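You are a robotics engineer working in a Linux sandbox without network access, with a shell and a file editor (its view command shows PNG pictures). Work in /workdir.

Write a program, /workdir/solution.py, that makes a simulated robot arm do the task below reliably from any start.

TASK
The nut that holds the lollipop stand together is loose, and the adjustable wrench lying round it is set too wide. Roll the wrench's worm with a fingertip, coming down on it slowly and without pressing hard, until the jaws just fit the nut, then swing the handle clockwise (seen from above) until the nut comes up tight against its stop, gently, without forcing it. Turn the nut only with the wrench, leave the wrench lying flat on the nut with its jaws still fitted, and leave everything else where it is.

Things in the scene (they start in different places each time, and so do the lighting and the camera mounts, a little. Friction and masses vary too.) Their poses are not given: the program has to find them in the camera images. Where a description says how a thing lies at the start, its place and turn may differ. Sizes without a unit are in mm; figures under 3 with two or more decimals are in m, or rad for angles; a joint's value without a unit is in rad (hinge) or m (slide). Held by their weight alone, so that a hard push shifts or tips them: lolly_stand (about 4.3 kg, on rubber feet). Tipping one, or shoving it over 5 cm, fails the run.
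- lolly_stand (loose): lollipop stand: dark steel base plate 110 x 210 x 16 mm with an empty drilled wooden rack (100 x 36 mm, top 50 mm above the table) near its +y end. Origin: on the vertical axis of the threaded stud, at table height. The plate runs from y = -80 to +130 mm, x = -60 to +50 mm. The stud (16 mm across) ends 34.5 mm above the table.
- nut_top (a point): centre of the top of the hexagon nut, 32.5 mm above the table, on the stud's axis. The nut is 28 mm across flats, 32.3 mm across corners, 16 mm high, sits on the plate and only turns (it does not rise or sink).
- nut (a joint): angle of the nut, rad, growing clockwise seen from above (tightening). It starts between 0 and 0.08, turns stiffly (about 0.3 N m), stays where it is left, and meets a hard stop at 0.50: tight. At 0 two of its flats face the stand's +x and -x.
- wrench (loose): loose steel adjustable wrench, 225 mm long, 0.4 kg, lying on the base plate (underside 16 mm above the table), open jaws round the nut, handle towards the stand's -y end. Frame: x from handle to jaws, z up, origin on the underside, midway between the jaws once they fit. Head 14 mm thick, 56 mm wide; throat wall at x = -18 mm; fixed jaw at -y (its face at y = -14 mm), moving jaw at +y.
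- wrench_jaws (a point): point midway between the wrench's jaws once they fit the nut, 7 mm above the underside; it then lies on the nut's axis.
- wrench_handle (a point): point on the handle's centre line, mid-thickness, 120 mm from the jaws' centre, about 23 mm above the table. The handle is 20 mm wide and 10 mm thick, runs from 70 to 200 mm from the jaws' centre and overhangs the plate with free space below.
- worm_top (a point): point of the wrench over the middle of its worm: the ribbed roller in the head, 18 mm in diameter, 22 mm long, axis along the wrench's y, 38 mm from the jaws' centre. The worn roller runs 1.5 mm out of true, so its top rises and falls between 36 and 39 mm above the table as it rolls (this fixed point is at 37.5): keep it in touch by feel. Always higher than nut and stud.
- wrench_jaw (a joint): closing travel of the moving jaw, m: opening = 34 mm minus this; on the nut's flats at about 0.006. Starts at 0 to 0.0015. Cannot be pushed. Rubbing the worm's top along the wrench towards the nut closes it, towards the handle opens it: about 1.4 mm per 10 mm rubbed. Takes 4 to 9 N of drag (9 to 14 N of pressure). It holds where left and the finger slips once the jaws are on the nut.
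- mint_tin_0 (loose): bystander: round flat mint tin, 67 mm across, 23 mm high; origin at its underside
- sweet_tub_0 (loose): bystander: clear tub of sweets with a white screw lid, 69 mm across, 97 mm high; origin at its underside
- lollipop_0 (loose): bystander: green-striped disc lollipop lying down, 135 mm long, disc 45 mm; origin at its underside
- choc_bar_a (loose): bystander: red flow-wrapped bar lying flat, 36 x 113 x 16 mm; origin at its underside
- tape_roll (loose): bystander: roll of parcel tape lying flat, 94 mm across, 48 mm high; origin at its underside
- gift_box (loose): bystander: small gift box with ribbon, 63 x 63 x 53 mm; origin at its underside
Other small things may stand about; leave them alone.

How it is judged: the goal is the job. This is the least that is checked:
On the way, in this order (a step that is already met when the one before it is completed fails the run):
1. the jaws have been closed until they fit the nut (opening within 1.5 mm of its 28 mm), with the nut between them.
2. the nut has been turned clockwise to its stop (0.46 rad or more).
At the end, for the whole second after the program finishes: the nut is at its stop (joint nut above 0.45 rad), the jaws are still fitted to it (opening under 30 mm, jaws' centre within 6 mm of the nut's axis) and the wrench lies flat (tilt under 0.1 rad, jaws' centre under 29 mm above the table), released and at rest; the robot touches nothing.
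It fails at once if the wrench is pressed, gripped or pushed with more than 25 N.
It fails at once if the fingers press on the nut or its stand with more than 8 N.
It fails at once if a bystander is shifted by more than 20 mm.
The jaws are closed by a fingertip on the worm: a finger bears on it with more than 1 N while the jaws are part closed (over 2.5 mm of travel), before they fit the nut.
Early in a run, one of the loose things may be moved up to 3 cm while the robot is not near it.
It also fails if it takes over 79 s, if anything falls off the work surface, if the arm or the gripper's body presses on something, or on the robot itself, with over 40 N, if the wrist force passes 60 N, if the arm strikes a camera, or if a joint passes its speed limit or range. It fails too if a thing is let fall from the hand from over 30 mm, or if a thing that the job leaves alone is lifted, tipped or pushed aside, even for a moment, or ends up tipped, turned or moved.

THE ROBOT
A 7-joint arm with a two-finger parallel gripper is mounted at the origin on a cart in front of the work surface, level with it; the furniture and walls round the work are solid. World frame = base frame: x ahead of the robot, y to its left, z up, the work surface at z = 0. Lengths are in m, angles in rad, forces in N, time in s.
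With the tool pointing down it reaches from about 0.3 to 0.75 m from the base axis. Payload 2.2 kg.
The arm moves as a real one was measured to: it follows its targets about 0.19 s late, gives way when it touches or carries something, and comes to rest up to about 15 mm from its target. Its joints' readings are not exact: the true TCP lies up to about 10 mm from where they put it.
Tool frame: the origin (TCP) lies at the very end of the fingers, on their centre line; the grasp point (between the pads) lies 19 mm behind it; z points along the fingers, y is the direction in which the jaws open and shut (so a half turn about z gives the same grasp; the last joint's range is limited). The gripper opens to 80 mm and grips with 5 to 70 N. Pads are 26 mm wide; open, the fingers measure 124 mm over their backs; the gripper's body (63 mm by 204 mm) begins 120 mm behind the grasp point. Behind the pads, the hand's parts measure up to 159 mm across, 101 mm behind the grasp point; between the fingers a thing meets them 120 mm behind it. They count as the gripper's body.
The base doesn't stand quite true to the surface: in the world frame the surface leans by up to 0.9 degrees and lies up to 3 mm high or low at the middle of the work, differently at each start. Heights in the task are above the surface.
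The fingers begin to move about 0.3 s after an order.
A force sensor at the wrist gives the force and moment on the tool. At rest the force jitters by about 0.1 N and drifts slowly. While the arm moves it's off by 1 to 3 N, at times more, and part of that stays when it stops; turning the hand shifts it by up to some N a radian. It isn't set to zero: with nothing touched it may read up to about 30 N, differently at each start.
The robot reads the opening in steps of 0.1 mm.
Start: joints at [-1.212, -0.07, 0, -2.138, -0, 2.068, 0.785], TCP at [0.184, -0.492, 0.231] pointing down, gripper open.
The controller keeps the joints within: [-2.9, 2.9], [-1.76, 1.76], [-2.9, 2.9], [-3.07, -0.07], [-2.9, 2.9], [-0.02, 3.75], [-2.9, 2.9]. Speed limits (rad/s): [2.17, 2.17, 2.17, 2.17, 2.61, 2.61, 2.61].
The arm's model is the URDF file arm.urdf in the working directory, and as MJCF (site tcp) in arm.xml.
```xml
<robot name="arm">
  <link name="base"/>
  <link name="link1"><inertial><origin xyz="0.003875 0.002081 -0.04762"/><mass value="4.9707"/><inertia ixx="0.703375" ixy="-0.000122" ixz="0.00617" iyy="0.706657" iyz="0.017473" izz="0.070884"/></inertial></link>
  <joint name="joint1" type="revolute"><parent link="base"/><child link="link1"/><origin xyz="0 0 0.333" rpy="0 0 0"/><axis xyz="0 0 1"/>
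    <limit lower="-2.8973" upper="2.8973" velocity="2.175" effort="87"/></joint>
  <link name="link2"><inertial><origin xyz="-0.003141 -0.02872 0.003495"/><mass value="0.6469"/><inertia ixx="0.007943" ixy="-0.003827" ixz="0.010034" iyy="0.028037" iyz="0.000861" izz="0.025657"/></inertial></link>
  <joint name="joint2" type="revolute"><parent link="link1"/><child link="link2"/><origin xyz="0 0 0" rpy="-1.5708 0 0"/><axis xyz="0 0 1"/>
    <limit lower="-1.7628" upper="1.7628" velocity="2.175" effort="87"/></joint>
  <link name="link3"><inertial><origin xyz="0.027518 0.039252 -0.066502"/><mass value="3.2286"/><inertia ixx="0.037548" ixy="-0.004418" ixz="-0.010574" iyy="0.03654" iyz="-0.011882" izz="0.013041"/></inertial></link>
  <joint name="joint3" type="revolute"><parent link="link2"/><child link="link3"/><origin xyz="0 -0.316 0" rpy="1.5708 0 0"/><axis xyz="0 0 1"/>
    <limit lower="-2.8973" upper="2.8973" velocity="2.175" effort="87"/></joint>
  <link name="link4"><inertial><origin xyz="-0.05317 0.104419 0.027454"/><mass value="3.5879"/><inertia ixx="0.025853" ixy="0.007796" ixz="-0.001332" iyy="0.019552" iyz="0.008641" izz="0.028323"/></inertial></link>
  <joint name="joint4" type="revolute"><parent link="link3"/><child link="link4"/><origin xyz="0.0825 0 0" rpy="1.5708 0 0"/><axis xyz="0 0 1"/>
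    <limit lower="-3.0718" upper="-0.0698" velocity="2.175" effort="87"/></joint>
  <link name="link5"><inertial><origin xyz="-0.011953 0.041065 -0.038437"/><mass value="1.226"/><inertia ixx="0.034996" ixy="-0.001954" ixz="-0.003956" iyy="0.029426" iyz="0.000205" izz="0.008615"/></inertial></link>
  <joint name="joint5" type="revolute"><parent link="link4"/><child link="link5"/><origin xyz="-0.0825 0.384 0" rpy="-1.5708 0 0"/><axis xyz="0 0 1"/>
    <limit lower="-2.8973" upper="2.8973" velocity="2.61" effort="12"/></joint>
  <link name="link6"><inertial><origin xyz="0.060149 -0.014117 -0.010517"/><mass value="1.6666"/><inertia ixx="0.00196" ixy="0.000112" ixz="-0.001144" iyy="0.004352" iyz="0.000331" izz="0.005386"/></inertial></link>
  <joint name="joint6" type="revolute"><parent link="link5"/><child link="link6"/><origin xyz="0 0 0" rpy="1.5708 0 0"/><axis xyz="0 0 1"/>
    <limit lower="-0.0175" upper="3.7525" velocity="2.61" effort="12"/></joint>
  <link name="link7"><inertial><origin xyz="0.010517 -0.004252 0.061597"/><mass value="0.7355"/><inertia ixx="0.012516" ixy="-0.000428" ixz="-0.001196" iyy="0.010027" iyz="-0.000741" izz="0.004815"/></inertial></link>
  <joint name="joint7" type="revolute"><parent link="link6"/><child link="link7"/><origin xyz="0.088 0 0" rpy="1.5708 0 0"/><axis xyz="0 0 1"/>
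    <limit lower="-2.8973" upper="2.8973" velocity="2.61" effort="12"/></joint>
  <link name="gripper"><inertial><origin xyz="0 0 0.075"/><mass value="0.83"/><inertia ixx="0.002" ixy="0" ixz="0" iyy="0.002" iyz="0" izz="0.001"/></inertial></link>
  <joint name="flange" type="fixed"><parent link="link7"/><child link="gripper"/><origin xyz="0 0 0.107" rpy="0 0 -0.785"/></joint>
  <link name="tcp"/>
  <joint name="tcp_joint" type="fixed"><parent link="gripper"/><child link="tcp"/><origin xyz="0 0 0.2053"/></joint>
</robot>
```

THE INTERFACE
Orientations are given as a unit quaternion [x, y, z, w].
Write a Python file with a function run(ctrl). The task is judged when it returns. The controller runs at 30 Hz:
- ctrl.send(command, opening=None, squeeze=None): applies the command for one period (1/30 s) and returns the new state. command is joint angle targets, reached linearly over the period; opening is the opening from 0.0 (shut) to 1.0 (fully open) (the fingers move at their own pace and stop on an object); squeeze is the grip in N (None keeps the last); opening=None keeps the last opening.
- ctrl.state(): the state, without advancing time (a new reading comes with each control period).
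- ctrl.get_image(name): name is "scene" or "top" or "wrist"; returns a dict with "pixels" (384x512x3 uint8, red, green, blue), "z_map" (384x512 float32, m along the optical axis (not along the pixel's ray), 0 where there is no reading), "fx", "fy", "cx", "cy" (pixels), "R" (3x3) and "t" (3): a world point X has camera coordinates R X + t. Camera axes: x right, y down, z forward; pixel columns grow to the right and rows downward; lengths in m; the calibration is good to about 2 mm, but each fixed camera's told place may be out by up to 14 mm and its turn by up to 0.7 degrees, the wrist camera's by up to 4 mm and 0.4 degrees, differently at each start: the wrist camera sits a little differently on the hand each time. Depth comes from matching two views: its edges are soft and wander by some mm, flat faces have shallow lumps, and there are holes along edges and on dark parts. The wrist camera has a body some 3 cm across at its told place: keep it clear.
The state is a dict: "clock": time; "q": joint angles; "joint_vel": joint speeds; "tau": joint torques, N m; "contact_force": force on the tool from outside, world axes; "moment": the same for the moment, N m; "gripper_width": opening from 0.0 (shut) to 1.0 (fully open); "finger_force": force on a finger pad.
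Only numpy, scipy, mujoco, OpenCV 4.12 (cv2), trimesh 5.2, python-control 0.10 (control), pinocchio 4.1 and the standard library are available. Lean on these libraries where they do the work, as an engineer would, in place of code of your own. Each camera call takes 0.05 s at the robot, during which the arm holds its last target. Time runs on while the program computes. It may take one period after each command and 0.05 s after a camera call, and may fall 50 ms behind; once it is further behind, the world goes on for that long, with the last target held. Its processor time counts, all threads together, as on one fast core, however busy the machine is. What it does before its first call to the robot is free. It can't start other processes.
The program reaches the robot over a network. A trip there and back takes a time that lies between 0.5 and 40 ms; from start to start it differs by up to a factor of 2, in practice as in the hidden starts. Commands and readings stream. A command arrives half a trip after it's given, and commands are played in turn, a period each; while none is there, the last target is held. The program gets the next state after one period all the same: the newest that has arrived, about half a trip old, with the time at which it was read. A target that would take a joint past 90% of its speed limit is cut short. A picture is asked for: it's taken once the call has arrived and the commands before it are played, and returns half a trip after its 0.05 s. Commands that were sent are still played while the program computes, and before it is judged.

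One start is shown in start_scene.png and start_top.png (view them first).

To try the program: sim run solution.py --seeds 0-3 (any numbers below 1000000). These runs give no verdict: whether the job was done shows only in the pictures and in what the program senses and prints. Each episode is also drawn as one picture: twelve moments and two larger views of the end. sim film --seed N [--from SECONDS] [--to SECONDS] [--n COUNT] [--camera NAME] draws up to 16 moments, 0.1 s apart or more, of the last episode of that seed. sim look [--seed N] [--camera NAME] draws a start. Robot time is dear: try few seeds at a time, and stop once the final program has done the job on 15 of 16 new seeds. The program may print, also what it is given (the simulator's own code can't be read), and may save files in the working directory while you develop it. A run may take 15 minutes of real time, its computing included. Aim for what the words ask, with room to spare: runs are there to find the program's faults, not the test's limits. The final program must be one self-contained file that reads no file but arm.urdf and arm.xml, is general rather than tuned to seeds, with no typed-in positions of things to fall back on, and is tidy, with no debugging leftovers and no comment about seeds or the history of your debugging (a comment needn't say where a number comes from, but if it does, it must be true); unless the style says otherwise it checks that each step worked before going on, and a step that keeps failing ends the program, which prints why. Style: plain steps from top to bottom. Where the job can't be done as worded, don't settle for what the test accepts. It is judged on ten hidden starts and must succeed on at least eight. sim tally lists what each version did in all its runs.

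```bash
cd /workdir; ls -la; cat arm.xml; sim --help; nproc
```

View /workdir/start_scene.png

View /workdir/start_top.png

```text
total 648
drwxr-xr-x  3 agent agent   4096 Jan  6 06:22 .
drwxr-xr-x 23 root  root    4096 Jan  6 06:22 ..
-rw-r--r--  1 agent agent   3568 Jan  1  1970 arm.urdf
-rw-r--r--  1 agent agent   2538 Jan  1  1970 arm.xml
drwxr-xr-x  2 agent agent   4096 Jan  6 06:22 pics
-rw-r--r--  1 agent agent 299281 Jan  1  1970 start_scene.png
-rw-r--r--  1 agent agent 337526 Jan  1  1970 start_top.png
<mujoco model="arm">
  <compiler angle="radian" eulerseq="XYZ"/>
  <worldbody>
    <body name="link1" pos="0 0 0.333" euler="0 0 0">
      <joint name="joint1" axis="0 0 1" range="-2.8973 2.8973" armature="0.186"/>
      <inertial pos="0.003875 0.002081 -0.04762" mass="4.9707" fullinertia="0.703375 0.706657 0.070884 -0.000122 0.00617 0.017473"/>
      <body name="link2" pos="0 0 0" euler="-1.5708 0 0">
        <joint name="joint2" axis="0 0 1" range="-1.7628 1.7628" armature="0.12"/>
        <inertial pos="-0.003141 -0.02872 0.003495" mass="0.6469" fullinertia="0.007943 0.028037 0.025657 -0.003827 0.010034 0.000861"/>
        <body name="link3" pos="0 -0.316 0" euler="1.5708 0 0">
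          <joint name="joint3" axis="0 0 1" range="-2.8973 2.8973" armature="0.113"/>
          <inertial pos="0.027518 0.039252 -0.066502" mass="3.2286" fullinertia="0.037548 0.03654 0.013041 -0.004418 -0.010574 -0.011882"/>
          <body name="link4" pos="0.0825 0 0" euler="1.5708 0 0">
            <joint name="joint4" axis="0 0 1" range="-3.0718 -0.0698" armature="0.0824"/>
            <inertial pos="-0.05317 0.104419 0.027454" mass="3.5879" fullinertia="0.025853 0.019552 0.028323 0.007796 -0.001332 0.008641"/>
            <body name="link5" pos="-0.0825 0.384 0" euler="-1.5708 0 0">
              <joint name="joint5" axis="0 0 1" range="-2.8973 2.8973" armature="0.0737"/>
              <inertial pos="-0.011953 0.041065 -0.038437" mass="1.226" fullinertia="0.034996 0.029426 0.008615 -0.001954 -0.003956 0.000205"/>
              <body name="link6" pos="0 0 0" euler="1.5708 0 0">
                <joint name="joint6" axis="0 0 1" range="-0.0175 3.7525" armature="0.0347"/>
                <inertial pos="0.060149 -0.014117 -0.010517" mass="1.6666" fullinertia="0.00196 0.004352 0.005386 0.000112 -0.001144 0.000331"/>
                <body name="link7" pos="0.088 0 0" euler="1.5708 0 0">
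                  <joint name="joint7" axis="0 0 1" range="-2.8973 2.8973" armature="0.0344"/>
                  <inertial pos="0.010517 -0.004252 0.061597" mass="0.7355" fullinertia="0.012516 0.010027 0.004815 -0.000428 -0.001196 -0.000741"/>
                  <body name="gripper" pos="0 0 0.107" euler="0 0 -0.785">
                    <inertial pos="0 0 0.075" mass="0.83" diaginertia="0.002 0.002 0.001"/>
                    <site name="tcp" pos="0 0 0.2053"/>
                  </body>
                </body>
              </body>
            </body>
          </body>
        </body>
      </body>
    </body>
  </worldbody>
</mujoco>usage: sim [-h] {run,look,film,tally} ...

positional arguments:
  {run,look,film,tally}

options:
  -h, --help            show this help message and exit
4
```

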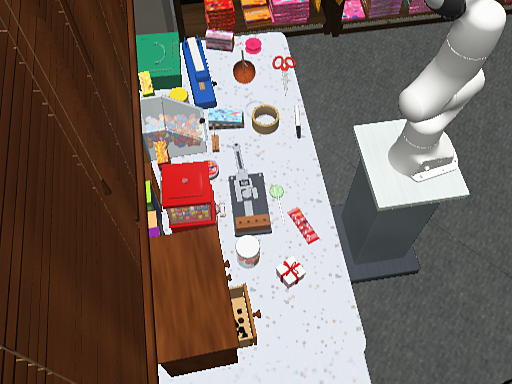

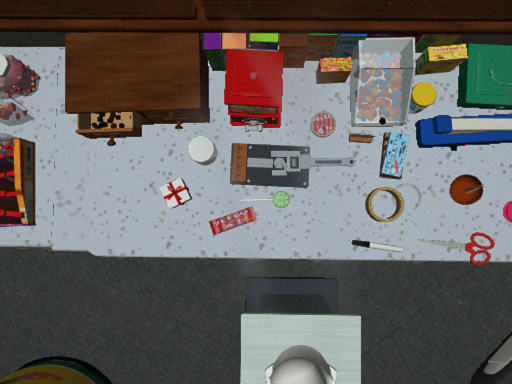

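```bash
cd /workdir; for c in run look film tally; do sim $c --help; done; ls pics; sim tally; for s in 1 2 3 4 5 6; do sim look --seed $s --camera top; done; sim look --seed 1 --camera wrist
```

```text
usage: sim run [-h] [--seeds SEEDS] [--film] program

positional arguments:
  program

options:
  -h, --help     show this help message and exit
  --seeds SEEDS
  --film
usage: sim look [-h] [--seed SEED] [--camera CAMERA]

options:
  -h, --help       show this help message and exit
  --seed SEED
  --camera CAMERA
usage: sim film [-h] [--seed SEED] [--from START] [--to STOP] [--n N]
                [--camera CAMERA]

options:
  -h, --help       show this help message and exit
  --seed SEED
  --from START
  --to STOP
  --n N
  --camera CAMERA
usage: sim tally [-h] [program]

positional arguments:
  program

options:
  -h, --help  show this help message and exit
no runs yet
picture: /workdir/pics/look_1.png
picture: /workdir/pics/look_2.png
picture: /workdir/pics/look_3.png
picture: /workdir/pics/look_4.png
picture: /workdir/pics/look_5.png
picture: /workdir/pics/look_6.png
picture: /workdir/pics/look_7.png
```

```bash
cd /workdir; python3 -c "
import cv2,numpy as np
ims=[cv2.imread(f'pics/look_{i}.png') for i in range(1,8)]
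print([i.shape for i in ims])
cv2.imwrite('m.png',np.vstack([np.hstack(ims[:3]),np.hstack(ims[3:6])]))"
```

View /workdir/m.png

View /workdir/pics/look_7.png

```text
[(384, 512, 3), (384, 512, 3), (384, 512, 3), (384, 512, 3), (384, 512, 3), (384, 512, 3), (384, 512, 3)]
```

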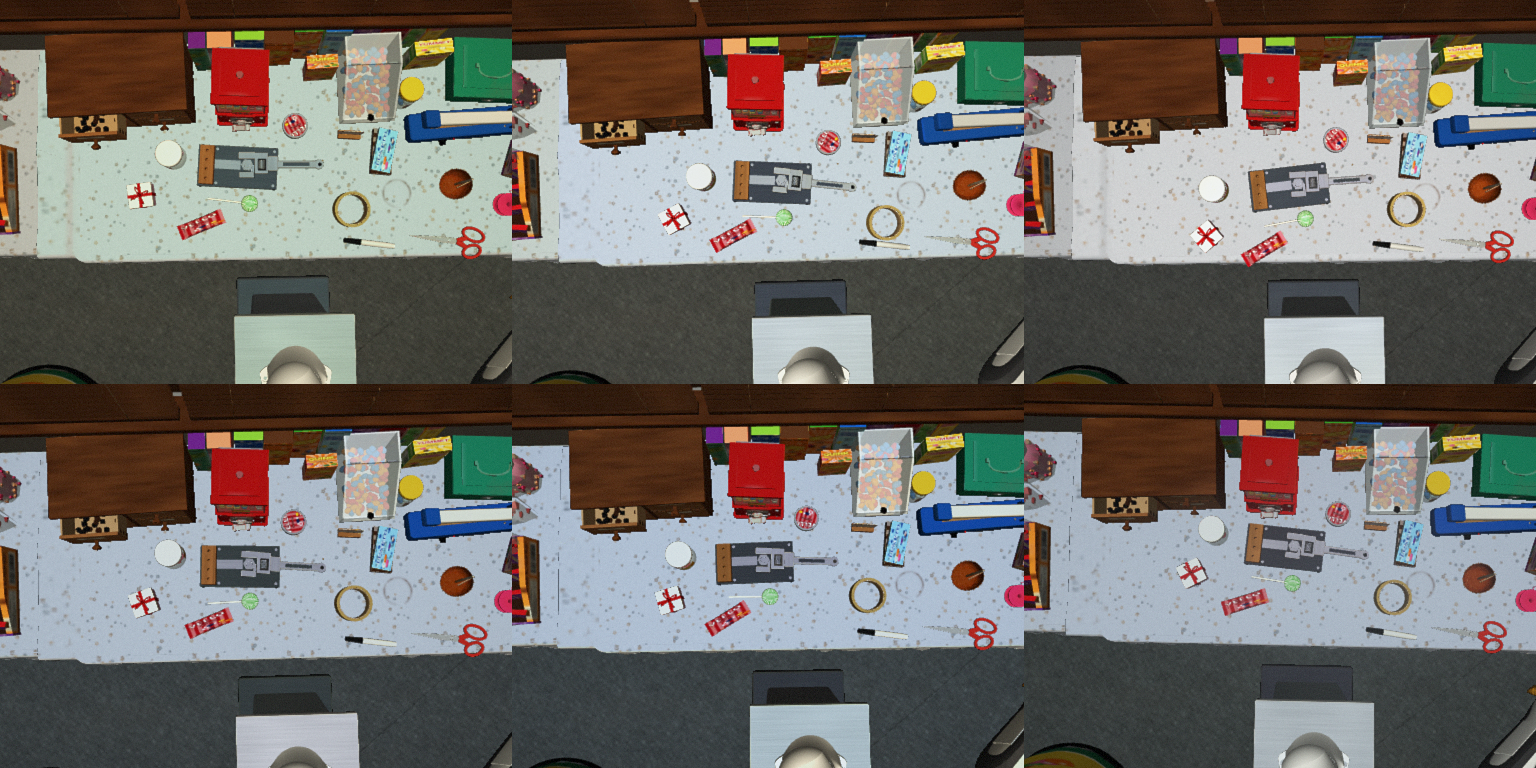

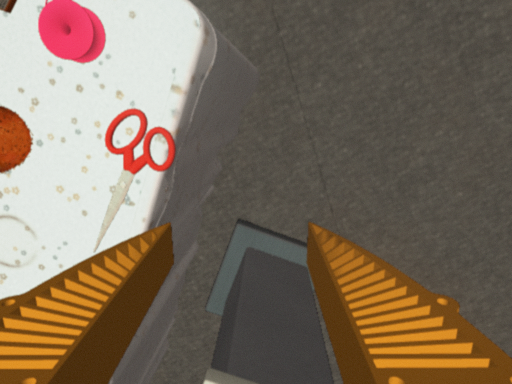

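```bash
cd /workdir; mkdir -p d; cat > e0.py <<'E'
import pickle,numpy as np,time
def run(ctrl):
    s=ctrl.state(); print(s)
    d={n:ctrl.get_image(n) for n in ("top","scene","wrist")}
    d['s']=s
    for n in ("top","scene","wrist"): print(n,{k:v for k,v in d[n].items() if k not in('pixels','z_map')}, -d[n]['R'].T@d[n]['t'])
    pickle.dump(d,open('d/e0.pkl','wb'))
E
sim run e0.py --seeds 1; ls d pics
```

```text
seed 1: ran (1.47 s)
  peaks (forces smoothed over 0.04 s; joint_speed as a share of its limit): {'wrist_N': 0.05, 'joint_speed': 0.0}
  printed:
    {'clock': 0.0, 'q': array([-1.21199614e+00, -6.90625172e-02,  4.03709447e-06, -2.13764783e+00,
            6.12502755e-06,  2.06787935e+00,  7.84990916e-01]), 'joint_vel': array([-0.00110966, -0.00013988,  0.00148958,  0.00128171,  0.00086111,
            0.00134118,  0.00055943]), 'tau': array([  0.3244427 , -27.71618912,   0.29708081,  22.74554205,
             0.58764045,   2.41826873,   0.04106124]), 'contact_force': array([  2.86993868, -18.04309372,  -8.21725035]), 'moment': array([ 0.04698556, -0.02050916,  0.03105965]), 'finger_force': 0.0, 'gripper_width': 0.9994285714285713}
    top {'fx': 513.4085548917141, 'fy': 513.4085548917141, 'cx': 262.50834107735244, 'cy': 187.48749793783938, 'R': array([[-0.01899902, -0.99981839,  0.00149056],
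           [-0.99925266,  0.01893803, -0.0336967 ],
           [ 0.03366235, -0.00212965, -0.99943099]]), 't': array([0.10323601, 0.47415997, 1.34513016])} [0.43048675 0.09710226 1.36018852]
    scene {'fx': 508.2692961149206, 'fy': 508.2692961149206, 'cx': 258.5196515873915, 'cy': 190.93826074188263, 'R': array([[-0.9860442 ,  0.16616577,  0.01028458],
           [ 0.1409085 ,  0.86587436, -0.48000665],
           [-0.08866582, -0.47185859, -0.87720456]]), 't': array([ 0.50761504, -0.14626331,  1.64794745])} [0.66725723 0.81989557 1.37015906]
    wrist {'fx': 332.27502685857104, 'fy': 332.27502685857104, 'cx': 259.57873076723325, 'cy': 195.241654543253, 'R': array([[-9.36158524e-01, -3.51578124e-01,  1.99128699e-04],
           [-3.39649717e-01,  9.04542357e-01,  2.57761894e-01],
           [-9.08035637e-02,  2.41238361e-01, -9.66208449e-01]]), 't': array([-0.00978755,  0.47311183,  0.55756618])} [ 0.2021586  -0.56589713  0.4167769 ]
1 run
d:
e0.pkl

pics:
look_1.png
look_2.png
look_3.png
look_4.png
look_5.png
look_6.png
look_7.png
```

```bash
cd /workdir; cat > v.py <<'E'
import pickle,numpy as np,cv2
def cloud(im):
    z=im['z_map'];v,u=np.mgrid[:z.shape[0],:z.shape[1]]
    P=np.stack([(u-im['cx'])/im['fx']*z,(v-im['cy'])/im['fy']*z,z],-1)
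    W=(P-im['t'])@im['R']; W[z==0]=np.nan
    return W
def cm(a,lo,hi):
    c=cv2.applyColorMap(np.clip(np.nan_to_num((a-lo)/(hi-lo))*255,0,255).astype('u1'),cv2.COLORMAP_TURBO);c[np.isnan(a)]=0;return c
E
python3 -c "
from v import *
d=pickle.load(open('d/e0.pkl','rb'))
W=cloud(d['top'])
s=np.s_[90:250,150:400]
a=np.vstack([d['top']['pixels'][s][...,::-1],cm(W[...,2],-.02,.07)[s]])
a=cv2.resize(a,None,fx=3,fy=3,interpolation=0)
w=d['wrist'];b=np.vstack([cm(np.where(w['z_map']>0,w['z_map'],np.nan),.1,.5),cm(W[...,2],0,.4),np.zeros((192,512,3),'u1')])
cv2.imwrite('m.png',np.hstack([a,b]))
print(W[167,252],W[164,318],W[120,240],W[80,240])
import mujoco
m=mujoco.MjModel.from_xml_path('arm.xml');dd=mujoco.MjData(m);dd.qpos[:]=d['s']['q'];mujoco.mj_forward(m,dd);R=dd.site_xmat[0].reshape(3,3);p=dd.site_xpos[0];print(R,p,R.T@(-w['R'].T@w['t']-p),w['R']@R)
"
```

View /workdir/m.png

```text
[0.52902669 0.12053378 0.02974963] [ 0.53444371 -0.05221439  0.01878887] [0.6398301  0.14660083 0.10414697] [0.70421109 0.13949033 0.24547323]
[[ 3.51161005e-01 -9.36315061e-01 -2.36260932e-04]
 [-9.36314824e-01 -3.51161085e-01  6.65372934e-04]
 [-7.05964344e-04 -1.24384158e-05 -9.99999751e-01]] [ 0.1843849  -0.49162723  0.23071175] [ 0.07565008  0.0094366  -0.18611872] [[ 4.45300649e-04  9.99999878e-01 -2.11881532e-04]
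 [-9.66390125e-01  3.75863749e-04 -2.57079726e-01]
 [-2.57079615e-01  3.19237990e-04  9.66390175e-01]]
```

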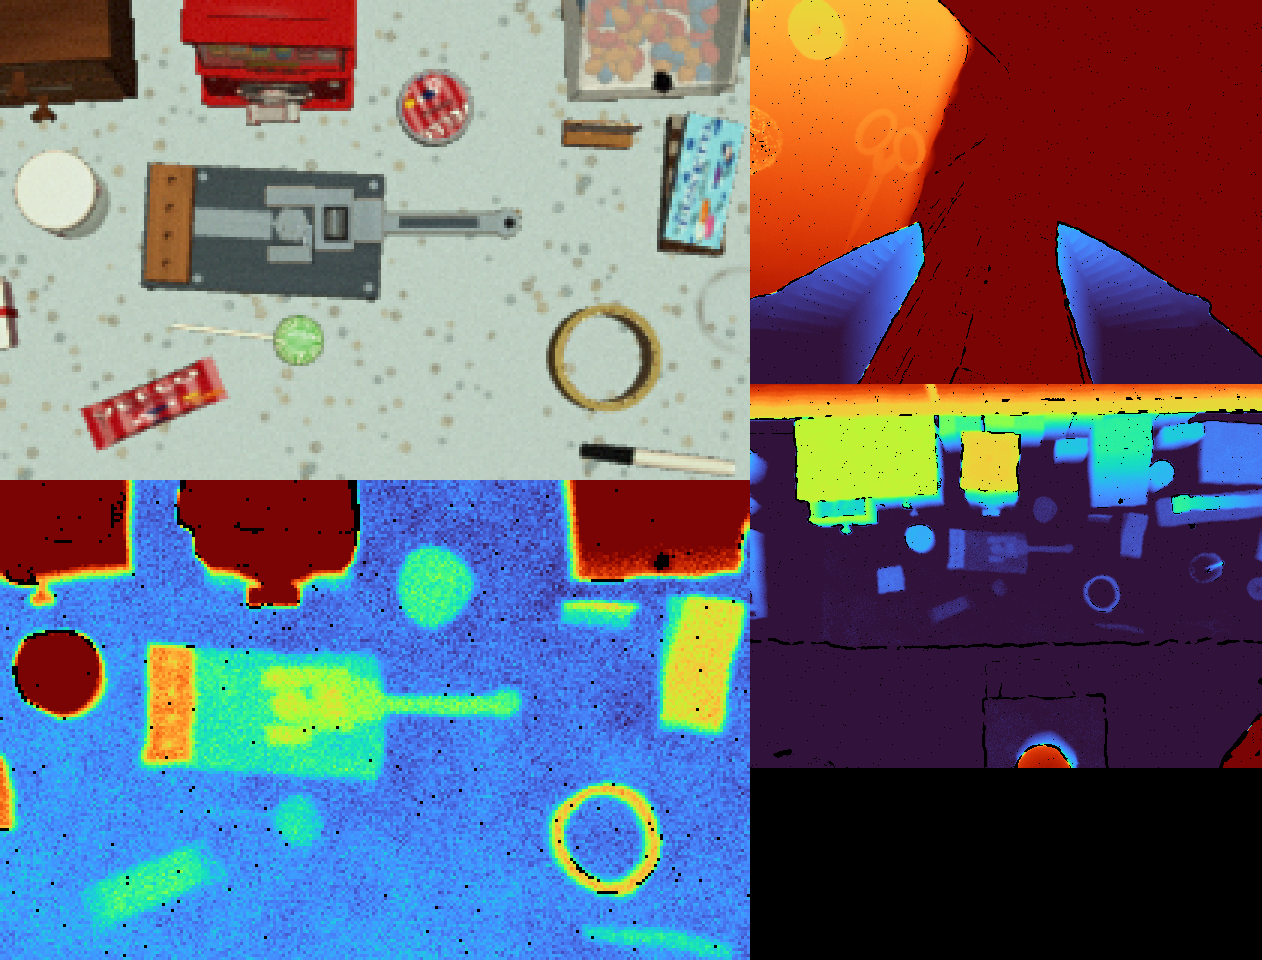

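```bash
cd /workdir; cat > lib.py <<'E'
import numpy as np, cv2, mujoco, pickle, time
from scipy.spatial.transform import Rotation as Rot
DT=1/30
M=mujoco.MjModel.from_xml_path('arm.xml');D=mujoco.MjData(M)
def fk(q):
    D.qpos[:]=q;mujoco.mj_kinematics(M,D);mujoco.mj_comPos(M,D)
    J=np.zeros((6,7));mujoco.mj_jacSite(M,D,J[:3],J[3:],0)
    return D.site_xpos[0].copy(),D.site_xmat[0].reshape(3,3).copy(),J
def down(yaw):
    c,s=np.cos(yaw),np.sin(yaw);return np.array([[c,s,0],[s,-c,0],[0,0,-1.]])
def ik(q,p,R):
    q=q.copy();free=[0,1,3,4,5,6]
    for _ in range(20):
        p0,R0,J=fk(q);e=np.r_[p-p0,Rot.from_matrix(R@R0.T).as_rotvec()]
        if np.abs(e).max()<1e-6:break
        q[free]+=np.linalg.solve(J[:,free],e)
    return q
def cloud(im):
    z=im['z_map'];v,u=np.mgrid[:z.shape[0],:z.shape[1]]
    P=np.stack([(u-im['cx'])/im['fx']*z,(v-im['cy'])/im['fy']*z,z],-1)
    W=(P-im['t'])@im['R']; W[z==0]=np.nan
    return W
def model(x,y):
    h=np.zeros_like(x)
    h[(x>-.06)&(x<.05)&(y>-.08)&(y<.13)]=.016
    h[(abs(x+.005)<.05)&(y>.09)&(y<.126)]=.05
    h[(abs(x)<.028)&(y>-.06)&(y<.015)]=.03
    h[(abs(x)<.01)&(y>-.2)&(y<-.06)]=.028
    return h
def coarse(im):
    P=cloud(im).reshape(-1,3);P=P[(P[:,0]>.2)&(P[:,0]<.9)&(abs(P[:,1])<.6)]
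    T=P[abs(P[:,2])<.03]
    for tol in(.01,.005,.004,.003):
        c=np.linalg.lstsq(np.c_[T[:,:2],np.ones(len(T))],T[:,2],rcond=None)[0]
        h=P[:,2]-P[:,:2]@c[:2]-c[2];T=P[abs(h)<tol]
    g=.004;i=((P[:,:2]-[.2,-.6])/g).astype(int);k=i[:,0]*300+i[:,1]
    H=(np.bincount(k,np.clip(h,0,.06),175*300)/np.maximum(1,np.bincount(k,None,175*300))).reshape(175,300).astype('f4')
    X,Y=np.mgrid[-55:56,-55:56]*g;best=(1e9,)
    for a in np.radians(np.arange(-45,46,3)):
        t=model(X*np.cos(a)+Y*np.sin(a),-X*np.sin(a)+Y*np.cos(a)).astype('f4')
        m=cv2.dilate((t>0).astype('u1'),np.ones((7,7)))
        r=cv2.matchTemplate(H,t,cv2.TM_SQDIFF,mask=m.astype('f4'))/m.sum()
        v,_,l,_=cv2.minMaxLoc(r)
        if v<best[0]:best=(v,np.array([.2+(l[1]+55.5)*g,-.6+(l[0]+55.5)*g]),a)
    return best
E
python3 -c "
from lib import *
d=pickle.load(open('d/e0.pkl','rb'));t=time.time();print(coarse(d['top']),time.time()-t)
for n in ('top','scene'):
  P=cloud(d[n]).reshape(-1,3)
  for x in np.arange(.6,.74,.01):
    print(n,round(x,2),[ round(float(np.max(P[(abs(P[:,0]-x)<.005)&(abs(P[:,1]-y)<.025),2],initial=0)),3) for y in np.arange(-.2,.3,.05)])
"
```

```text
(5.025586482023876e-05, array([0.538, 0.13 ]), np.float64(-0.05235987755982989)) 0.3798866271972656
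top 0.6 [0.038, 0.013, 0.001, 0.0, 0.013, 0.001, 0.0, 0.0, 0.001, 0.002]
top 0.61 [0.036, 0.038, 0.018, 0.0, 0.02, 0.019, 0.0, 0.0, 0.0, 0.0]
top 0.62 [0.037, 0.037, 0.032, 0.0, 0.022, 0.02, 0.0, 0.097, 0.002, 0.002]
top 0.63 [0.016, 0.001, 0.001, 0.0, 0.021, 0.022, 0.022, 0.098, 0.002, 0.003]
top 0.64 [0.076, 0.072, 0.065, 0.01, 0.022, 0.019, 0.127, 0.129, 0.017, 0.0]
top 0.65 [0.076, 0.077, 0.07, 0.002, 0.023, 0.018, 0.248, 0.249, 0.242, 0.224]
top 0.66 [0.079, 0.082, 0.078, 0.0, 0.022, 0.018, 0.249, 0.251, 0.248, 0.223]
top 0.67 [0.089, 0.091, 0.087, 0.0, 0.017, 0.015, 0.256, 0.257, 0.249, 0.22]
top 0.68 [0.097, 0.097, 0.093, 0.0, 0.005, 0.031, 0.255, 0.256, 0.253, 0.223]
top 0.69 [0.104, 0.106, 0.104, 0.0, 0.0, 0.003, 0.255, 0.256, 0.255, 0.226]
top 0.7 [0.109, 0.114, 0.115, 0.0, 0.0, 0.002, 0.254, 0.255, 0.254, 0.225]
top 0.71 [0.122, 0.121, 0.122, 0.0, 0.0, 0.0, 0.256, 0.261, 0.252, 0.223]
top 0.72 [0.128, 0.128, 0.132, 0.0, 0.0, 0.01, 0.254, 0.261, 0.252, 0.223]
top 0.73 [0.134, 0.133, 0.137, 0.0, 0.0, 0.006, 0.256, 0.255, 0.254, 0.223]
top 0.74 [0.142, 0.143, 0.142, 0.0, 0.001, 0.181, 0.256, 0.256, 0.258, 0.222]
scene 0.6 [0.035, 0.0, 0.0, 0.0, 0.0, 0.012, 0.013, 0.012, 0.046, 0.041]
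scene 0.61 [0.031, 0.0, 0.0, 0.0, 0.0, 0.001, 0.0, 0.007, 0.025, 0.035]
scene 0.62 [0.034, 0.006, 0.0, 0.0, 0.0, 0.0, 0.0, 0.0, 0.0, 0.0]
scene 0.63 [0.025, 0.029, 0.01, 0.0, 0.012, 0.002, 0.005, 0.0, 0.0, 0.0]
scene 0.64 [0.024, 0.032, 0.013, 0.011, 0.015, 0.006, 0.085, 0.079, 0.0, 0.025]
scene 0.65 [0.018, 0.009, 0.0, 0.013, 0.015, 0.016, 0.085, 0.09, 0.0, 0.027]
scene 0.66 [0.075, 0.065, 0.0, 0.027, 0.027, 0.084, 0.096, 0.115, 0.04, 0.177]
scene 0.67 [0.077, 0.07, 0.027, 0.0, 0.068, 0.234, 0.24, 0.238, 0.136, 0.216]
scene 0.68 [0.077, 0.078, 0.057, 0.044, 0.159, 0.241, 0.248, 0.244, 0.244, 0.22]
scene 0.69 [0.084, 0.088, 0.081, 0.06, 0.177, 0.242, 0.249, 0.251, 0.247, 0.217]
scene 0.7 [0.091, 0.095, 0.079, 0.094, 0.123, 0.242, 0.253, 0.253, 0.248, 0.216]
scene 0.71 [0.098, 0.098, 0.084, 0.1, 0.0, 0.244, 0.252, 0.253, 0.246, 0.214]
scene 0.72 [0.103, 0.107, 0.09, 0.0, 0.0, 0.243, 0.253, 0.253, 0.247, 0.216]
scene 0.73 [0.114, 0.118, 0.105, 0.0, 0.0, 0.24, 0.255, 0.256, 0.248, 0.218]
scene 0.74 [0.12, 0.126, 0.11, 0.0, 0.0, 0.239, 0.252, 0.259, 0.248, 0.217]
```

```bash
cd /workdir; cat > e1.py <<'E'
exec(open('/workdir/lib.py').read())
E
cat lib.py > e1.py; cat >> e1.py <<'E'
def run(ctrl):
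    log=[];ims={}
    st={'q':ctrl.state()['q'].copy()}
    def send(q,**k):
        s=ctrl.send(q,**k);st['q']=q;log.append((q.copy(),s));return s
    def jmove(q1,T,**k):
        q0=st['q'];n=int(T/DT)
        for i in range(1,n+1):
            u=i/n;send(q0+(q1-q0)*(10*u**3-15*u**4+6*u**5),**k)
    def lmove(p1,R,T,**k):
        p0=fk(st['q'])[0];n=int(T/DT)
        for i in range(1,n+1):
            u=i/n;send(ik(st['q'],p0+(p1-p0)*(3*u*u-2*u**3),R),**k)
    def hold(T,**k):
        for i in range(int(T/DT)):send(st['q'],**k)
    def snap(n,c=('wrist',)):
        ims[n]={k:ctrl.get_image(k) for k in c};ims[n]['s']=ctrl.state()
    snap('0',('top',))
    _,c,a=coarse(ims['0']['top']);print(c,a)
    w=c+.038*np.array([np.sin(a),-np.cos(a)])
    q=st['q'].copy();q[0]=0.1;q[6]=-.6
    RA=down(a+np.pi/2);RB=down(a+np.pi)
    jmove(ik(q,np.r_[w-[.02,0],.17],RA),3,opening=0.,squeeze=20);hold(1);snap('A',('wrist','scene','top'))
    hold(1.5,opening=.5);snap('A2',('wrist','scene'))
    q=st['q'].copy();q[6]-=1.57
    jmove(ik(q,np.r_[w,.14],RB),2,opening=1.);hold(1);snap('B')
    lmove(np.r_[w,.075],RB,1.5);hold(1);snap('B2',('wrist','scene'))
    hold(2,opening=0.);snap('B3',('wrist','scene'))
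    for d in([0,.02,0],[0,0,0],[0,0,.01],[0,0,0],[.01,0,0],[0,0,0]):
        lmove(np.r_[w,.075]+d,RB,1.5);hold(.7)
    pickle.dump((log,ims),open('d/e1.pkl','wb'))
E
sim run e1.py --seeds 1
python3 -c "
from v import *
log,ims=pickle.load(open('d/e1.pkl','rb'))
a=[ims[k]['wrist']['pixels'][...,::-1] for k in ('A','A2','B','B2','B3')]+[ims['B3']['scene']['pixels'][...,::-1]]
cv2.imwrite('m.png',np.vstack([np.hstack(a[:3]),np.hstack(a[3:])]))"
```

View /workdir/m.png

```text
seed 1: ran (28.21 s, 0.07 s of it while the program computed)
  peaks (forces smoothed over 0.04 s; joint_speed as a share of its limit): {'wrist_N': 0.79, 'joint_speed': 0.55}
  printed:
    [0.538 0.13 ] -0.05235987755982989
seed 1 drawn, picture: /workdir/pics/film_2_1.png
1 run
```

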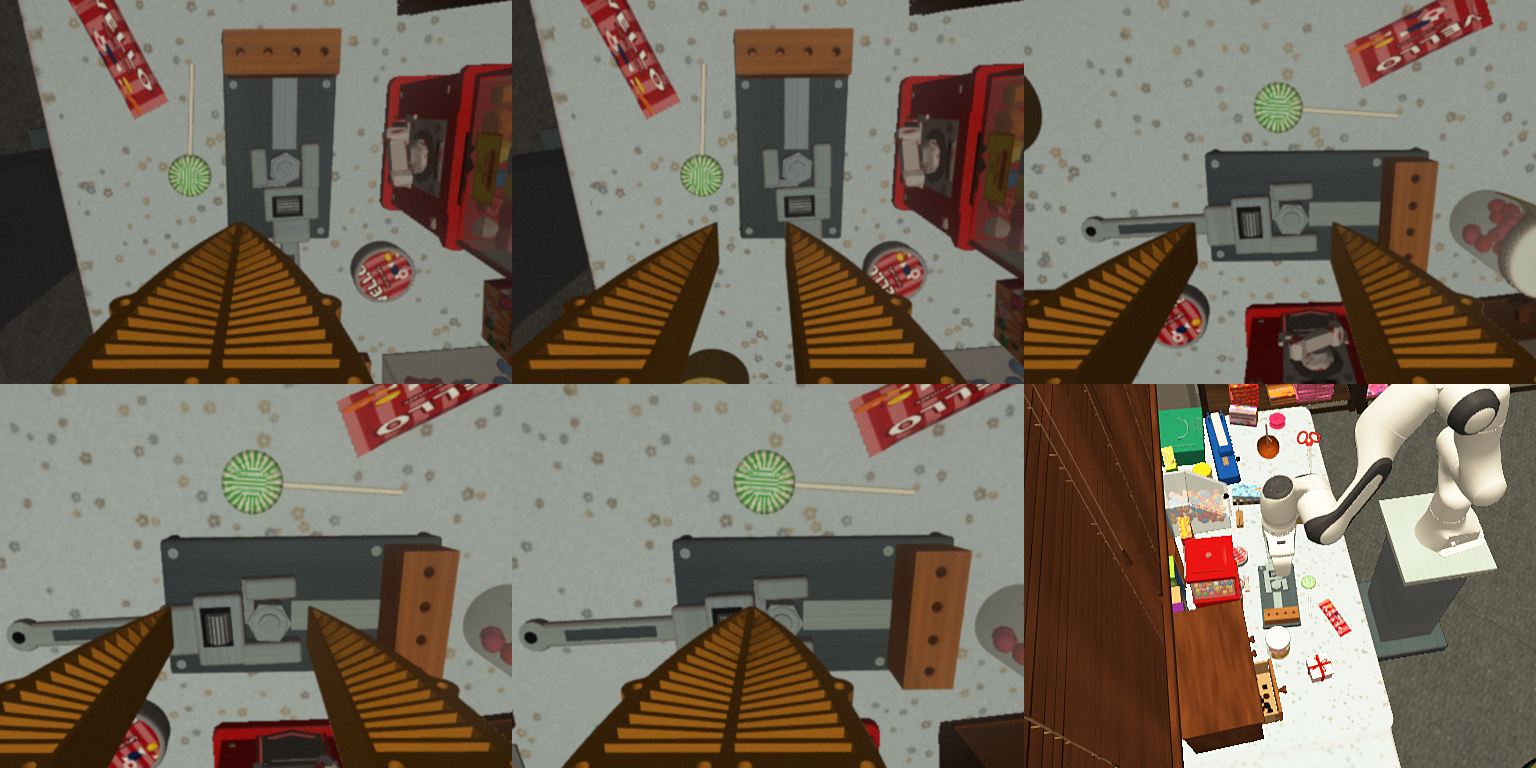

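```bash
cd /workdir; python3 -c "import matplotlib; print(matplotlib.__version__)"; cat > a1.py <<'E'
from lib import *
from v import cm
np.set_printoptions(precision=4,suppress=True,linewidth=200)
log,ims=pickle.load(open('d/e1.pkl','rb'))
def ortho(im,c,z,g=.00025,n=(480,1200)):
    Y,X=np.meshgrid(np.arange(n[1])-n[1]/2,np.arange(n[0])-n[0]/2)
    P=np.stack([c[0]+X*g,c[1]+Y*g,X*0+z],-1)@im['R'].T+im['t']
    u=(P[...,0]/P[...,2]*im['fx']+im['cx']).astype('f4');v=(P[...,1]/P[...,2]*im['fy']+im['cy']).astype('f4')
    return cv2.remap(im['pixels'][...,::-1].copy(),u,v,cv2.INTER_CUBIC),cv2.remap(cloud(im)[...,2].astype('f4'),u,v,0)
a,h=ortho(ims['B2']['wrist'],[.535,.05],.03)
cv2.imwrite('m.png',np.vstack([cv2.convertScaleAbs(a,alpha=1.6),cm(h,.005,.045)]))
for k in('B2','B3'):
    p,R,_=fk(ims[k]['s']['q']);im=ims[k]['wrist'];W=cloud(im);T=(W-p)@R*1000
    px=im['pixels'].astype(int);m=(px[...,0]>1.25*px[...,1])&(px[...,2]<.45*px[...,1])&(T[...,2]<8)
    print(k,p,R.T@(-im['R'].T@im['t']-p))
    T=T[m]
    for z in np.arange(4,-60,-3):
        s=T[abs(T[:,2]-z)<1.5]
        if len(s)>2:print(z,len(s),np.percentile(s[:,0],[2,50,98]),np.percentile(s[:,1],[2,50,98]))
for q,s in log[::8]:
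    p=fk(q)[0];p1=fk(s['q'])[0];print(round(s['clock'],2),p,(p1-p)*1000,s['contact_force'],s['gripper_width'].__round__(3))
E
python3 a1.py
```

View /workdir/m.png

```text
3.11.2
B2 [0.5342 0.0933 0.0755] [ 0.0756  0.0094 -0.1861]
1 4 [-100.5136  -22.6031    7.4611] [-38.3184  75.8732 106.8299]
-2 6 [-14.5234   7.9124   9.3747] [-49.2366 -45.4831 -42.9519]
-5 42 [-24.8759   2.7926  10.1232] [-44.9643 -42.6582 102.4508]
-8 94 [-22.7409   4.7477  10.4572] [-46.2647 -42.502   41.8416]
-11 127 [-13.2816   6.0768  10.3306] [-47.6534 -42.5204  42.4276]
-14 120 [-13.1171   2.3329  10.5936] [-48.5318 -42.4986  65.5914]
-17 185 [-12.7101   6.7557  10.4417] [-51.3713 -42.5805  45.3122]
-20 179 [-12.0056   7.0078  10.5161] [-52.572  -42.5417  47.247 ]
-23 151 [-12.7834   5.8203  10.6349] [-53.5102 -42.4147  49.0039]
-26 234 [-11.7111   7.4376  10.5895] [-55.4763 -42.6169  49.1611]
-29 243 [-12.793    6.8988  10.7482] [-56.1628 -42.3904  50.546 ]
-32 268 [-12.0882   7.0731  10.8842] [-57.3679 -42.4905  51.987 ]
-35 327 [-11.9169   7.9495  10.809 ] [-58.2486 -42.4093  53.7788]
-38 295 [-12.1767   7.7247  10.8793] [-61.9986 -42.4065  55.7237]
-41 409 [-11.434    7.9793  10.67  ] [-61.8599 -42.3093  57.3283]
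-44 386 [-12.1165   7.9907  10.9193] [-62.5093 -42.185   58.6514]
-47 442 [-12.6303   8.0101  11.0216] [-64.3188 -42.234   60.6557]
-50 476 [-12.3964   8.2313  10.9266] [-64.9751 -42.2547  60.7488]
-53 474 [-12.4471   8.5305  11.032 ] [-66.2342 -42.1604  62.181 ]
-56 641 [-13.0781   8.7259  11.0065] [-67.2392 -42.2405  62.4453]
-59 592 [-12.9639   8.6733  10.929 ] [-68.5843 -42.1775  63.6132]
B3 [0.5342 0.0933 0.0755] [ 0.0756  0.0094 -0.1861]
1 3 [7.7263 8.8661 8.9086] [-6.2325 -3.9321 -1.0857]
-2 6 [ 7.3849  9.7641 10.2089] [-8.3803 -2.5367 -0.2939]
-5 17 [ 6.3542  9.7605 10.5246] [-12.4742  -2.9403   1.4777]
-8 59 [ 6.351   9.2895 10.6177] [-8.3028 -1.6113  2.1983]
-11 52 [ 6.6024  9.4525 10.5591] [-12.6859  -4.2859   2.987 ]
-14 42 [ 7.8117  9.8956 10.5354] [-10.8233  -3.2394   5.4285]
-17 94 [ 6.4441  9.2604 10.7724] [-13.9773  -4.9624   5.9992]
-20 112 [ 6.4791  9.3786 10.5696] [-12.5063  -2.5603   8.5239]
-23 92 [ 7.2842  9.6529 10.68  ] [-15.1005  -1.3099  10.2261]
-26 145 [ 6.8247  9.3324 10.7839] [-17.6228  -2.2326  10.7258]
-29 136 [ 6.3638  9.7866 10.9252] [-17.3508  -3.5054  12.2264]
-32 181 [ 6.7456  9.8017 11.0063] [-18.7764  -2.1921  14.3854]
-35 232 [ 6.7495  9.587  10.786 ] [-19.4673  -1.8156  14.3161]
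-38 187 [ 7.0437  9.7604 10.7301] [-21.5104  -2.9284  16.5757]
-41 272 [ 7.1853  9.489  10.8443] [-22.7217  -1.154   17.4898]
-44 279 [ 7.1587  9.5269 10.6635] [-23.5649  -2.8589  18.0199]
-47 282 [ 7.1992  9.5576 10.8019] [-24.7262  -3.0357  20.0987]
-50 319 [ 7.3818  9.5993 10.8107] [-26.2054  -2.2756  21.2997]
-53 355 [ 7.6998  9.7331 10.7637] [-27.4255  -2.9908  23.3564]
-56 427 [ 7.6832  9.7829 10.8306] [-27.5818  -2.7455  23.5266]
-59 397 [ 7.7692  9.8716 10.8147] [-28.9265  -1.6577  23.8994]
0.16 [ 0.1844 -0.4916  0.2307] [-0.0554 -0.024   0.0074] [  2.8711 -17.9419  -8.1859] 0.999
0.42 [ 0.1902 -0.4894  0.2302] [-5.7977 -2.1843  0.5175] [  2.6792 -18.0069  -8.1342] 0.999
0.69 [ 0.2179 -0.4779  0.2276] [-23.8337  -9.8355   2.3846] [  2.2971 -17.8151  -9.1971] 0.733
0.96 [ 0.2729 -0.449   0.2224] [-42.4443 -21.9938   4.9836] [  3.7461 -18.4694  -9.2365] 0.402
1.23 [ 0.3474 -0.3945  0.2146] [-54.037  -39.8141   7.1503] [  1.5748 -17.868   -7.8789] 0.071
1.49 [ 0.424  -0.311   0.2052] [-51.9309 -59.8732   7.9998] [  3.1257 -17.1129  -7.546 ] 0.005
1.76 [ 0.4836 -0.206   0.1951] [-37.3354 -72.7121   8.0424] [  2.1632 -17.3815  -8.2688] 0.005
2.02 [ 0.5161 -0.0975  0.1857] [-17.906  -71.8548   7.3896] [  3.0954 -16.3044  -9.1118] 0.005
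2.29 [ 0.5248 -0.0057  0.1781] [ -3.0991 -57.5957   6.1415] [  5.3355 -14.6732  -6.6792] 0.005
2.56 [0.5214 0.0562 0.173 ] [  2.495  -35.9612   4.4599] [  2.7803 -13.7989  -9.8795] 0.005
2.83 [0.5171 0.0859 0.1705] [  1.121  -14.5234   2.7515] [  1.9628 -15.6067  -7.5429] 0.005
3.09 [0.516 0.092 0.17 ] [-1.4885 -0.6589  1.644 ] [  1.7488 -15.4003  -8.8914] 0.005
3.36 [0.516  0.0921 0.17  ] [-1.7246  0.4687  1.4715] [  1.6566 -15.8592  -8.267 ] 0.005
3.62 [0.516  0.0921 0.17  ] [-1.6225 -0.1428  1.4443] [  2.1986 -15.7154  -8.1759] 0.005
3.89 [0.516  0.0921 0.17  ] [-1.622  -0.1343  1.454 ] [  2.2076 -15.7275  -8.2007] 0.005
4.33 [0.516  0.0921 0.17  ] [-1.6107 -0.1524  1.4637] [  2.0954 -15.6507  -8.2557] 0.005
4.59 [0.516  0.0921 0.17  ] [-1.5974 -0.1489  1.4706] [  2.0632 -15.6219  -8.3402] 0.005
4.86 [0.516  0.0921 0.17  ] [-1.6155 -0.1309  1.4473] [  2.0577 -15.5692  -8.2285] 0.273
5.12 [0.516  0.0921 0.17  ] [-1.6238 -0.1283  1.4594] [  2.1172 -15.6541  -8.1674] 0.496
5.39 [0.516  0.0921 0.17  ] [-1.6048 -0.129   1.4818] [  2.0315 -15.5964  -8.2427] 0.5
5.66 [0.516  0.0921 0.17  ] [-1.6142 -0.1299  1.4484] [  1.9297 -15.621   -8.1117] 0.5
6.04 [0.5161 0.0921 0.1699] [-1.647  -0.116   1.5659] [  2.0651 -15.7219  -8.1757] 0.5
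6.31 [0.5172 0.0921 0.1683] [-2.6846 -0.1008  2.9602] [  1.7731 -15.7498  -8.359 ] 0.568
6.58 [0.5204 0.0921 0.1639] [-4.788   0.0158  5.1846] [  1.3225 -15.3837  -7.5812] 0.891
6.84 [0.525  0.0921 0.1572] [-7.289   0.0499  6.2058] [  1.5456 -15.0154  -9.883 ] 0.999
7.11 [0.5299 0.0921 0.1498] [-9.434  -0.1418  5.5154] [  0.6557 -14.654   -7.4265] 0.999
7.38 [0.5337 0.0921 0.1438] [-10.4994  -0.262    3.4895] [  0.3108 -17.2884  -7.6905] 0.999
7.64 [0.5356 0.0921 0.1406] [-9.2902 -0.1929  1.2749] [  0.6781 -17.3938  -7.9134] 0.999
7.91 [0.536  0.0921 0.14  ] [-7.9355 -0.0594 -0.701 ] [  1.1131 -17.5008  -7.832 ] 0.999
8.18 [0.536  0.0921 0.14  ] [-7.4769  0.0324 -0.8716] [  1.3947 -17.2596  -7.6651] 0.999
8.44 [0.536  0.0921 0.14  ] [-7.3605  0.0144 -0.7702] [  1.246  -17.2562  -7.8193] 0.999
8.71 [0.536  0.0921 0.14  ] [-7.3556  0.0385 -0.7715] [  1.2937 -17.3919  -7.7886] 0.999
9.03 [0.536  0.0921 0.1396] [-7.3752  0.0473 -0.3996] [  1.4067 -17.4216  -7.7919] 0.999
9.3 [0.536  0.0921 0.1318] [-6.9479  0.1121  6.4227] [  1.4049 -16.8078  -7.6246] 0.999
9.57 [0.536  0.0921 0.1171] [-4.8497  0.5192 12.7458] [  1.3952 -16.8031  -7.3673] 0.999
9.83 [0.536  0.0921 0.1   ] [-2.5989  0.9845 14.3512] [  1.5147 -17.5519  -7.6628] 0.999
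10.1 [0.536  0.0921 0.0848] [-2.4057  1.0784 11.9465] [  2.3422 -17.275   -8.1523] 0.999
10.37 [0.536  0.0921 0.0758] [-2.337   1.1462  6.7514] [  1.5517 -17.5755  -7.802 ] 0.999
10.63 [0.536  0.0921 0.075 ] [-2.0932  1.2521  0.7515] [  1.6298 -17.1755  -8.6277] 0.999
10.9 [0.536  0.0921 0.075 ] [-1.8355  1.2586  0.5001] [  1.5923 -17.1531  -7.9837] 0.999
11.17 [0.536  0.0921 0.075 ] [-1.8232  1.2828  0.5083] [  1.7013 -17.2545  -8.1037] 0.999
11.43 [0.536  0.0921 0.075 ] [-1.8092  1.2471  0.5034] [  1.4531 -17.0881  -8.1152] 0.999
11.82 [0.536  0.0921 0.075 ] [-1.8051  1.2765  0.5151] [  1.5502 -17.225   -8.1714] 0.999
12.08 [0.536  0.0921 0.075 ] [-1.8158  1.2905  0.5037] [  1.6178 -17.2754  -8.1772] 0.815
12.35 [0.536  0.0921 0.075 ] [-1.8166  1.2968  0.5094] [  1.5941 -17.2697  -8.0834] 0.485
12.62 [0.536  0.0921 0.075 ] [-1.8206  1.2616  0.4961] [  1.623  -17.2003  -8.0122] 0.153
12.88 [0.536  0.0921 0.075 ] [-1.8164  1.2662  0.5131] [  1.6252 -17.2032  -8.0502] 0.005
13.15 [0.536  0.0921 0.075 ] [-1.8039  1.2869  0.5043] [  1.4872 -17.22    -8.0733] 0.005
13.42 [0.536  0.0921 0.075 ] [-1.8431  1.2669  0.4878] [  1.5549 -17.1671  -8.0756] 0.005
13.8 [0.536  0.0923 0.075 ] [-1.8358  1.0216  0.4886] [  1.5769 -17.1262  -8.0575] 0.005
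14.07 [0.536  0.0951 0.075 ] [-1.8149 -1.7303  0.5056] [  1.5224 -17.2272  -8.0112] 0.005
14.33 [0.536  0.0997 0.075 ] [-2.0667 -4.7111  0.5207] [  1.1424 -17.4835  -7.9604] 0.005
14.6 [0.536 0.105 0.075] [-2.854  -5.233   0.5415] [  1.6958 -16.8563  -8.5782] 0.005
14.87 [0.536  0.1095 0.075 ] [-3.6579 -5.1423  0.5494] [  1.2267 -17.3816  -7.8871] 0.005
15.13 [0.536  0.1119 0.075 ] [-4.2822 -4.0257  0.5786] [  1.1306 -17.8147  -7.9272] 0.005
15.4 [0.536  0.1121 0.075 ] [-4.5451 -2.7442  0.5773] [  1.4394 -17.4681  -8.2687] 0.005
15.67 [0.536  0.1121 0.075 ] [-4.5493 -2.727   0.5699] [  1.294  -17.5735  -8.3768] 0.005
15.93 [0.536 0.112 0.075] [-4.5502 -2.6547  0.5978] [  1.2096 -17.5425  -8.336 ] 0.005
16.2 [0.536 0.11  0.075] [-4.5332 -0.6622  0.5855] [  1.0936 -17.5623  -8.335 ] 0.005
16.47 [0.536  0.1056 0.075 ] [-4.3431  2.6381  0.5752] [  1.1768 -17.4172  -8.6223] 0.005
16.73 [0.536  0.1004 0.075 ] [-3.6717  4.6141  0.5783] [  1.1171 -16.894   -8.0463] 0.005
17.0 [0.536  0.0956 0.075 ] [-2.8106  5.0419  0.5868] [  1.0801 -17.2356  -7.8099] 0.005
17.27 [0.536  0.0925 0.075 ] [-2.0542  4.0225  0.5964] [  1.1381 -17.3935  -8.3723] 0.005
17.53 [0.536  0.0921 0.075 ] [-1.7048  2.4581  0.5799] [  1.5476 -17.0961  -8.2733] 0.005
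17.8 [0.536  0.0921 0.075 ] [-1.6919  2.3523  0.592 ] [  1.2339 -17.0496  -8.2195] 0.005
18.07 [0.536  0.0921 0.075 ] [-1.693   2.3869  0.5884] [  1.3345 -16.9646  -8.1112] 0.005
18.33 [0.536  0.0921 0.0757] [-1.6861  2.3465 -0.0751] [  1.4082 -17.1007  -8.2458] 0.005
18.6 [0.536  0.0921 0.0776] [-1.7062  2.357  -2.0223] [  1.2544 -17.0335  -8.1238] 0.005
18.87 [0.536  0.0921 0.0802] [-1.6806  2.3339 -4.5838] [  1.4012 -17.1726  -8.0879] 0.005
19.13 [0.536  0.0921 0.0827] [-1.6675  2.3543 -7.1026] [  1.391  -17.1029  -8.1452] 0.005
19.4 [0.536  0.0921 0.0845] [-1.1917  2.4467 -7.8356] [  1.8295 -17.5511  -8.3906] 0.005
19.67 [0.536  0.0921 0.085 ] [-0.4     2.5689 -6.6557] [  0.9412 -17.4344  -8.1494] 0.005
19.93 [0.536  0.0921 0.085 ] [-0.2507  2.5995 -6.342 ] [  1.1065 -17.4846  -8.2306] 0.005
20.2 [0.536  0.0921 0.085 ] [-0.2687  2.6165 -6.3597] [  1.1189 -17.3881  -8.2215] 0.005
20.47 [0.536  0.0921 0.0847] [-0.276   2.6168 -6.0254] [  1.1164 -17.4992  -8.3469] 0.005
20.73 [0.536  0.0921 0.083 ] [-0.2864  2.6209 -4.3342] [  1.1416 -17.5348  -8.2189] 0.005
21.0 [0.536  0.0921 0.0805] [-0.266   2.5867 -1.8616] [  1.0845 -17.5283  -8.2488] 0.005
21.27 [0.536  0.0921 0.0779] [-0.2683  2.6084  0.7466] [  1.2944 -17.5848  -8.331 ] 0.005
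21.53 [0.536  0.0921 0.0758] [-0.5265  2.5681  2.5018] [  0.9328 -17.3292  -8.0017] 0.005
21.8 [0.536  0.0921 0.075 ] [-1.3572  2.4166  1.7969] [  1.5096 -17.1516  -7.8779] 0.005
22.07 [0.536  0.0921 0.075 ] [-1.6456  2.3709  1.1524] [  1.3293 -17.2484  -8.0777] 0.005
22.33 [0.536  0.0921 0.075 ] [-1.6631  2.3589  1.1487] [  1.1976 -17.3117  -8.015 ] 0.005
22.6 [0.5361 0.0921 0.075 ] [-1.7954  2.372   1.1399] [  1.1891 -17.2184  -8.0186] 0.005
22.87 [0.5375 0.0921 0.075 ] [-3.153   2.3524  1.1393] [  1.2364 -17.3116  -8.0749] 0.005
23.13 [0.5399 0.0921 0.075 ] [-5.5432  2.2371  0.98  ] [  1.0849 -17.241   -8.0816] 0.005
23.4 [0.5425 0.0921 0.075 ] [-8.0801  1.8744  0.5511] [  1.2403 -17.3571  -7.9842] 0.005
23.67 [0.5447 0.0921 0.075 ] [-9.352   1.5758  0.3108] [  1.0206 -17.2695  -7.8401] 0.005
23.93 [0.546  0.0921 0.075 ] [-8.2656  1.6591  0.2761] [  1.5241 -17.3267  -8.2684] 0.005
24.2 [0.546  0.0921 0.075 ] [-7.1435  1.6832  0.0354] [  1.1955 -17.263   -7.9477] 0.005
24.47 [0.546  0.0921 0.075 ] [-7.0119  1.7274 -0.0408] [  1.1089 -17.2327  -8.0646] 0.005
24.73 [0.546  0.0921 0.075 ] [-6.9813  1.747  -0.0108] [  1.3093 -17.1303  -8.1877] 0.005
25.0 [0.545  0.0921 0.075 ] [-5.9526  1.7374 -0.0095] [  1.2426 -17.2845  -8.1374] 0.005
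25.27 [0.5428 0.0921 0.075 ] [-3.8     1.7042 -0.0216] [  1.255  -17.3177  -8.0791] 0.005
25.53 [0.5402 0.0921 0.075 ] [-1.1716  1.7372 -0.0172] [  1.3513 -17.185   -8.2002] 0.005
25.8 [0.5378 0.0921 0.075 ] [ 1.2307  1.7077 -0.0359] [  1.2028 -17.1613  -8.1347] 0.005
26.07 [0.5362 0.0921 0.075 ] [ 1.5809  1.513  -0.8957] [  1.8822 -17.4895  -7.9987] 0.005
26.33 [0.536  0.0921 0.075 ] [ 0.7841  1.3292 -1.651 ] [  1.5389 -17.2556  -8.2612] 0.005
26.6 [0.536  0.0921 0.075 ] [ 0.6892  1.329  -1.7142] [  1.4327 -17.2759  -8.2873] 0.005
26.87 [0.536  0.0921 0.075 ] [ 0.6854  1.307  -1.7219] [  1.4525 -17.3973  -8.2597] 0.005
```

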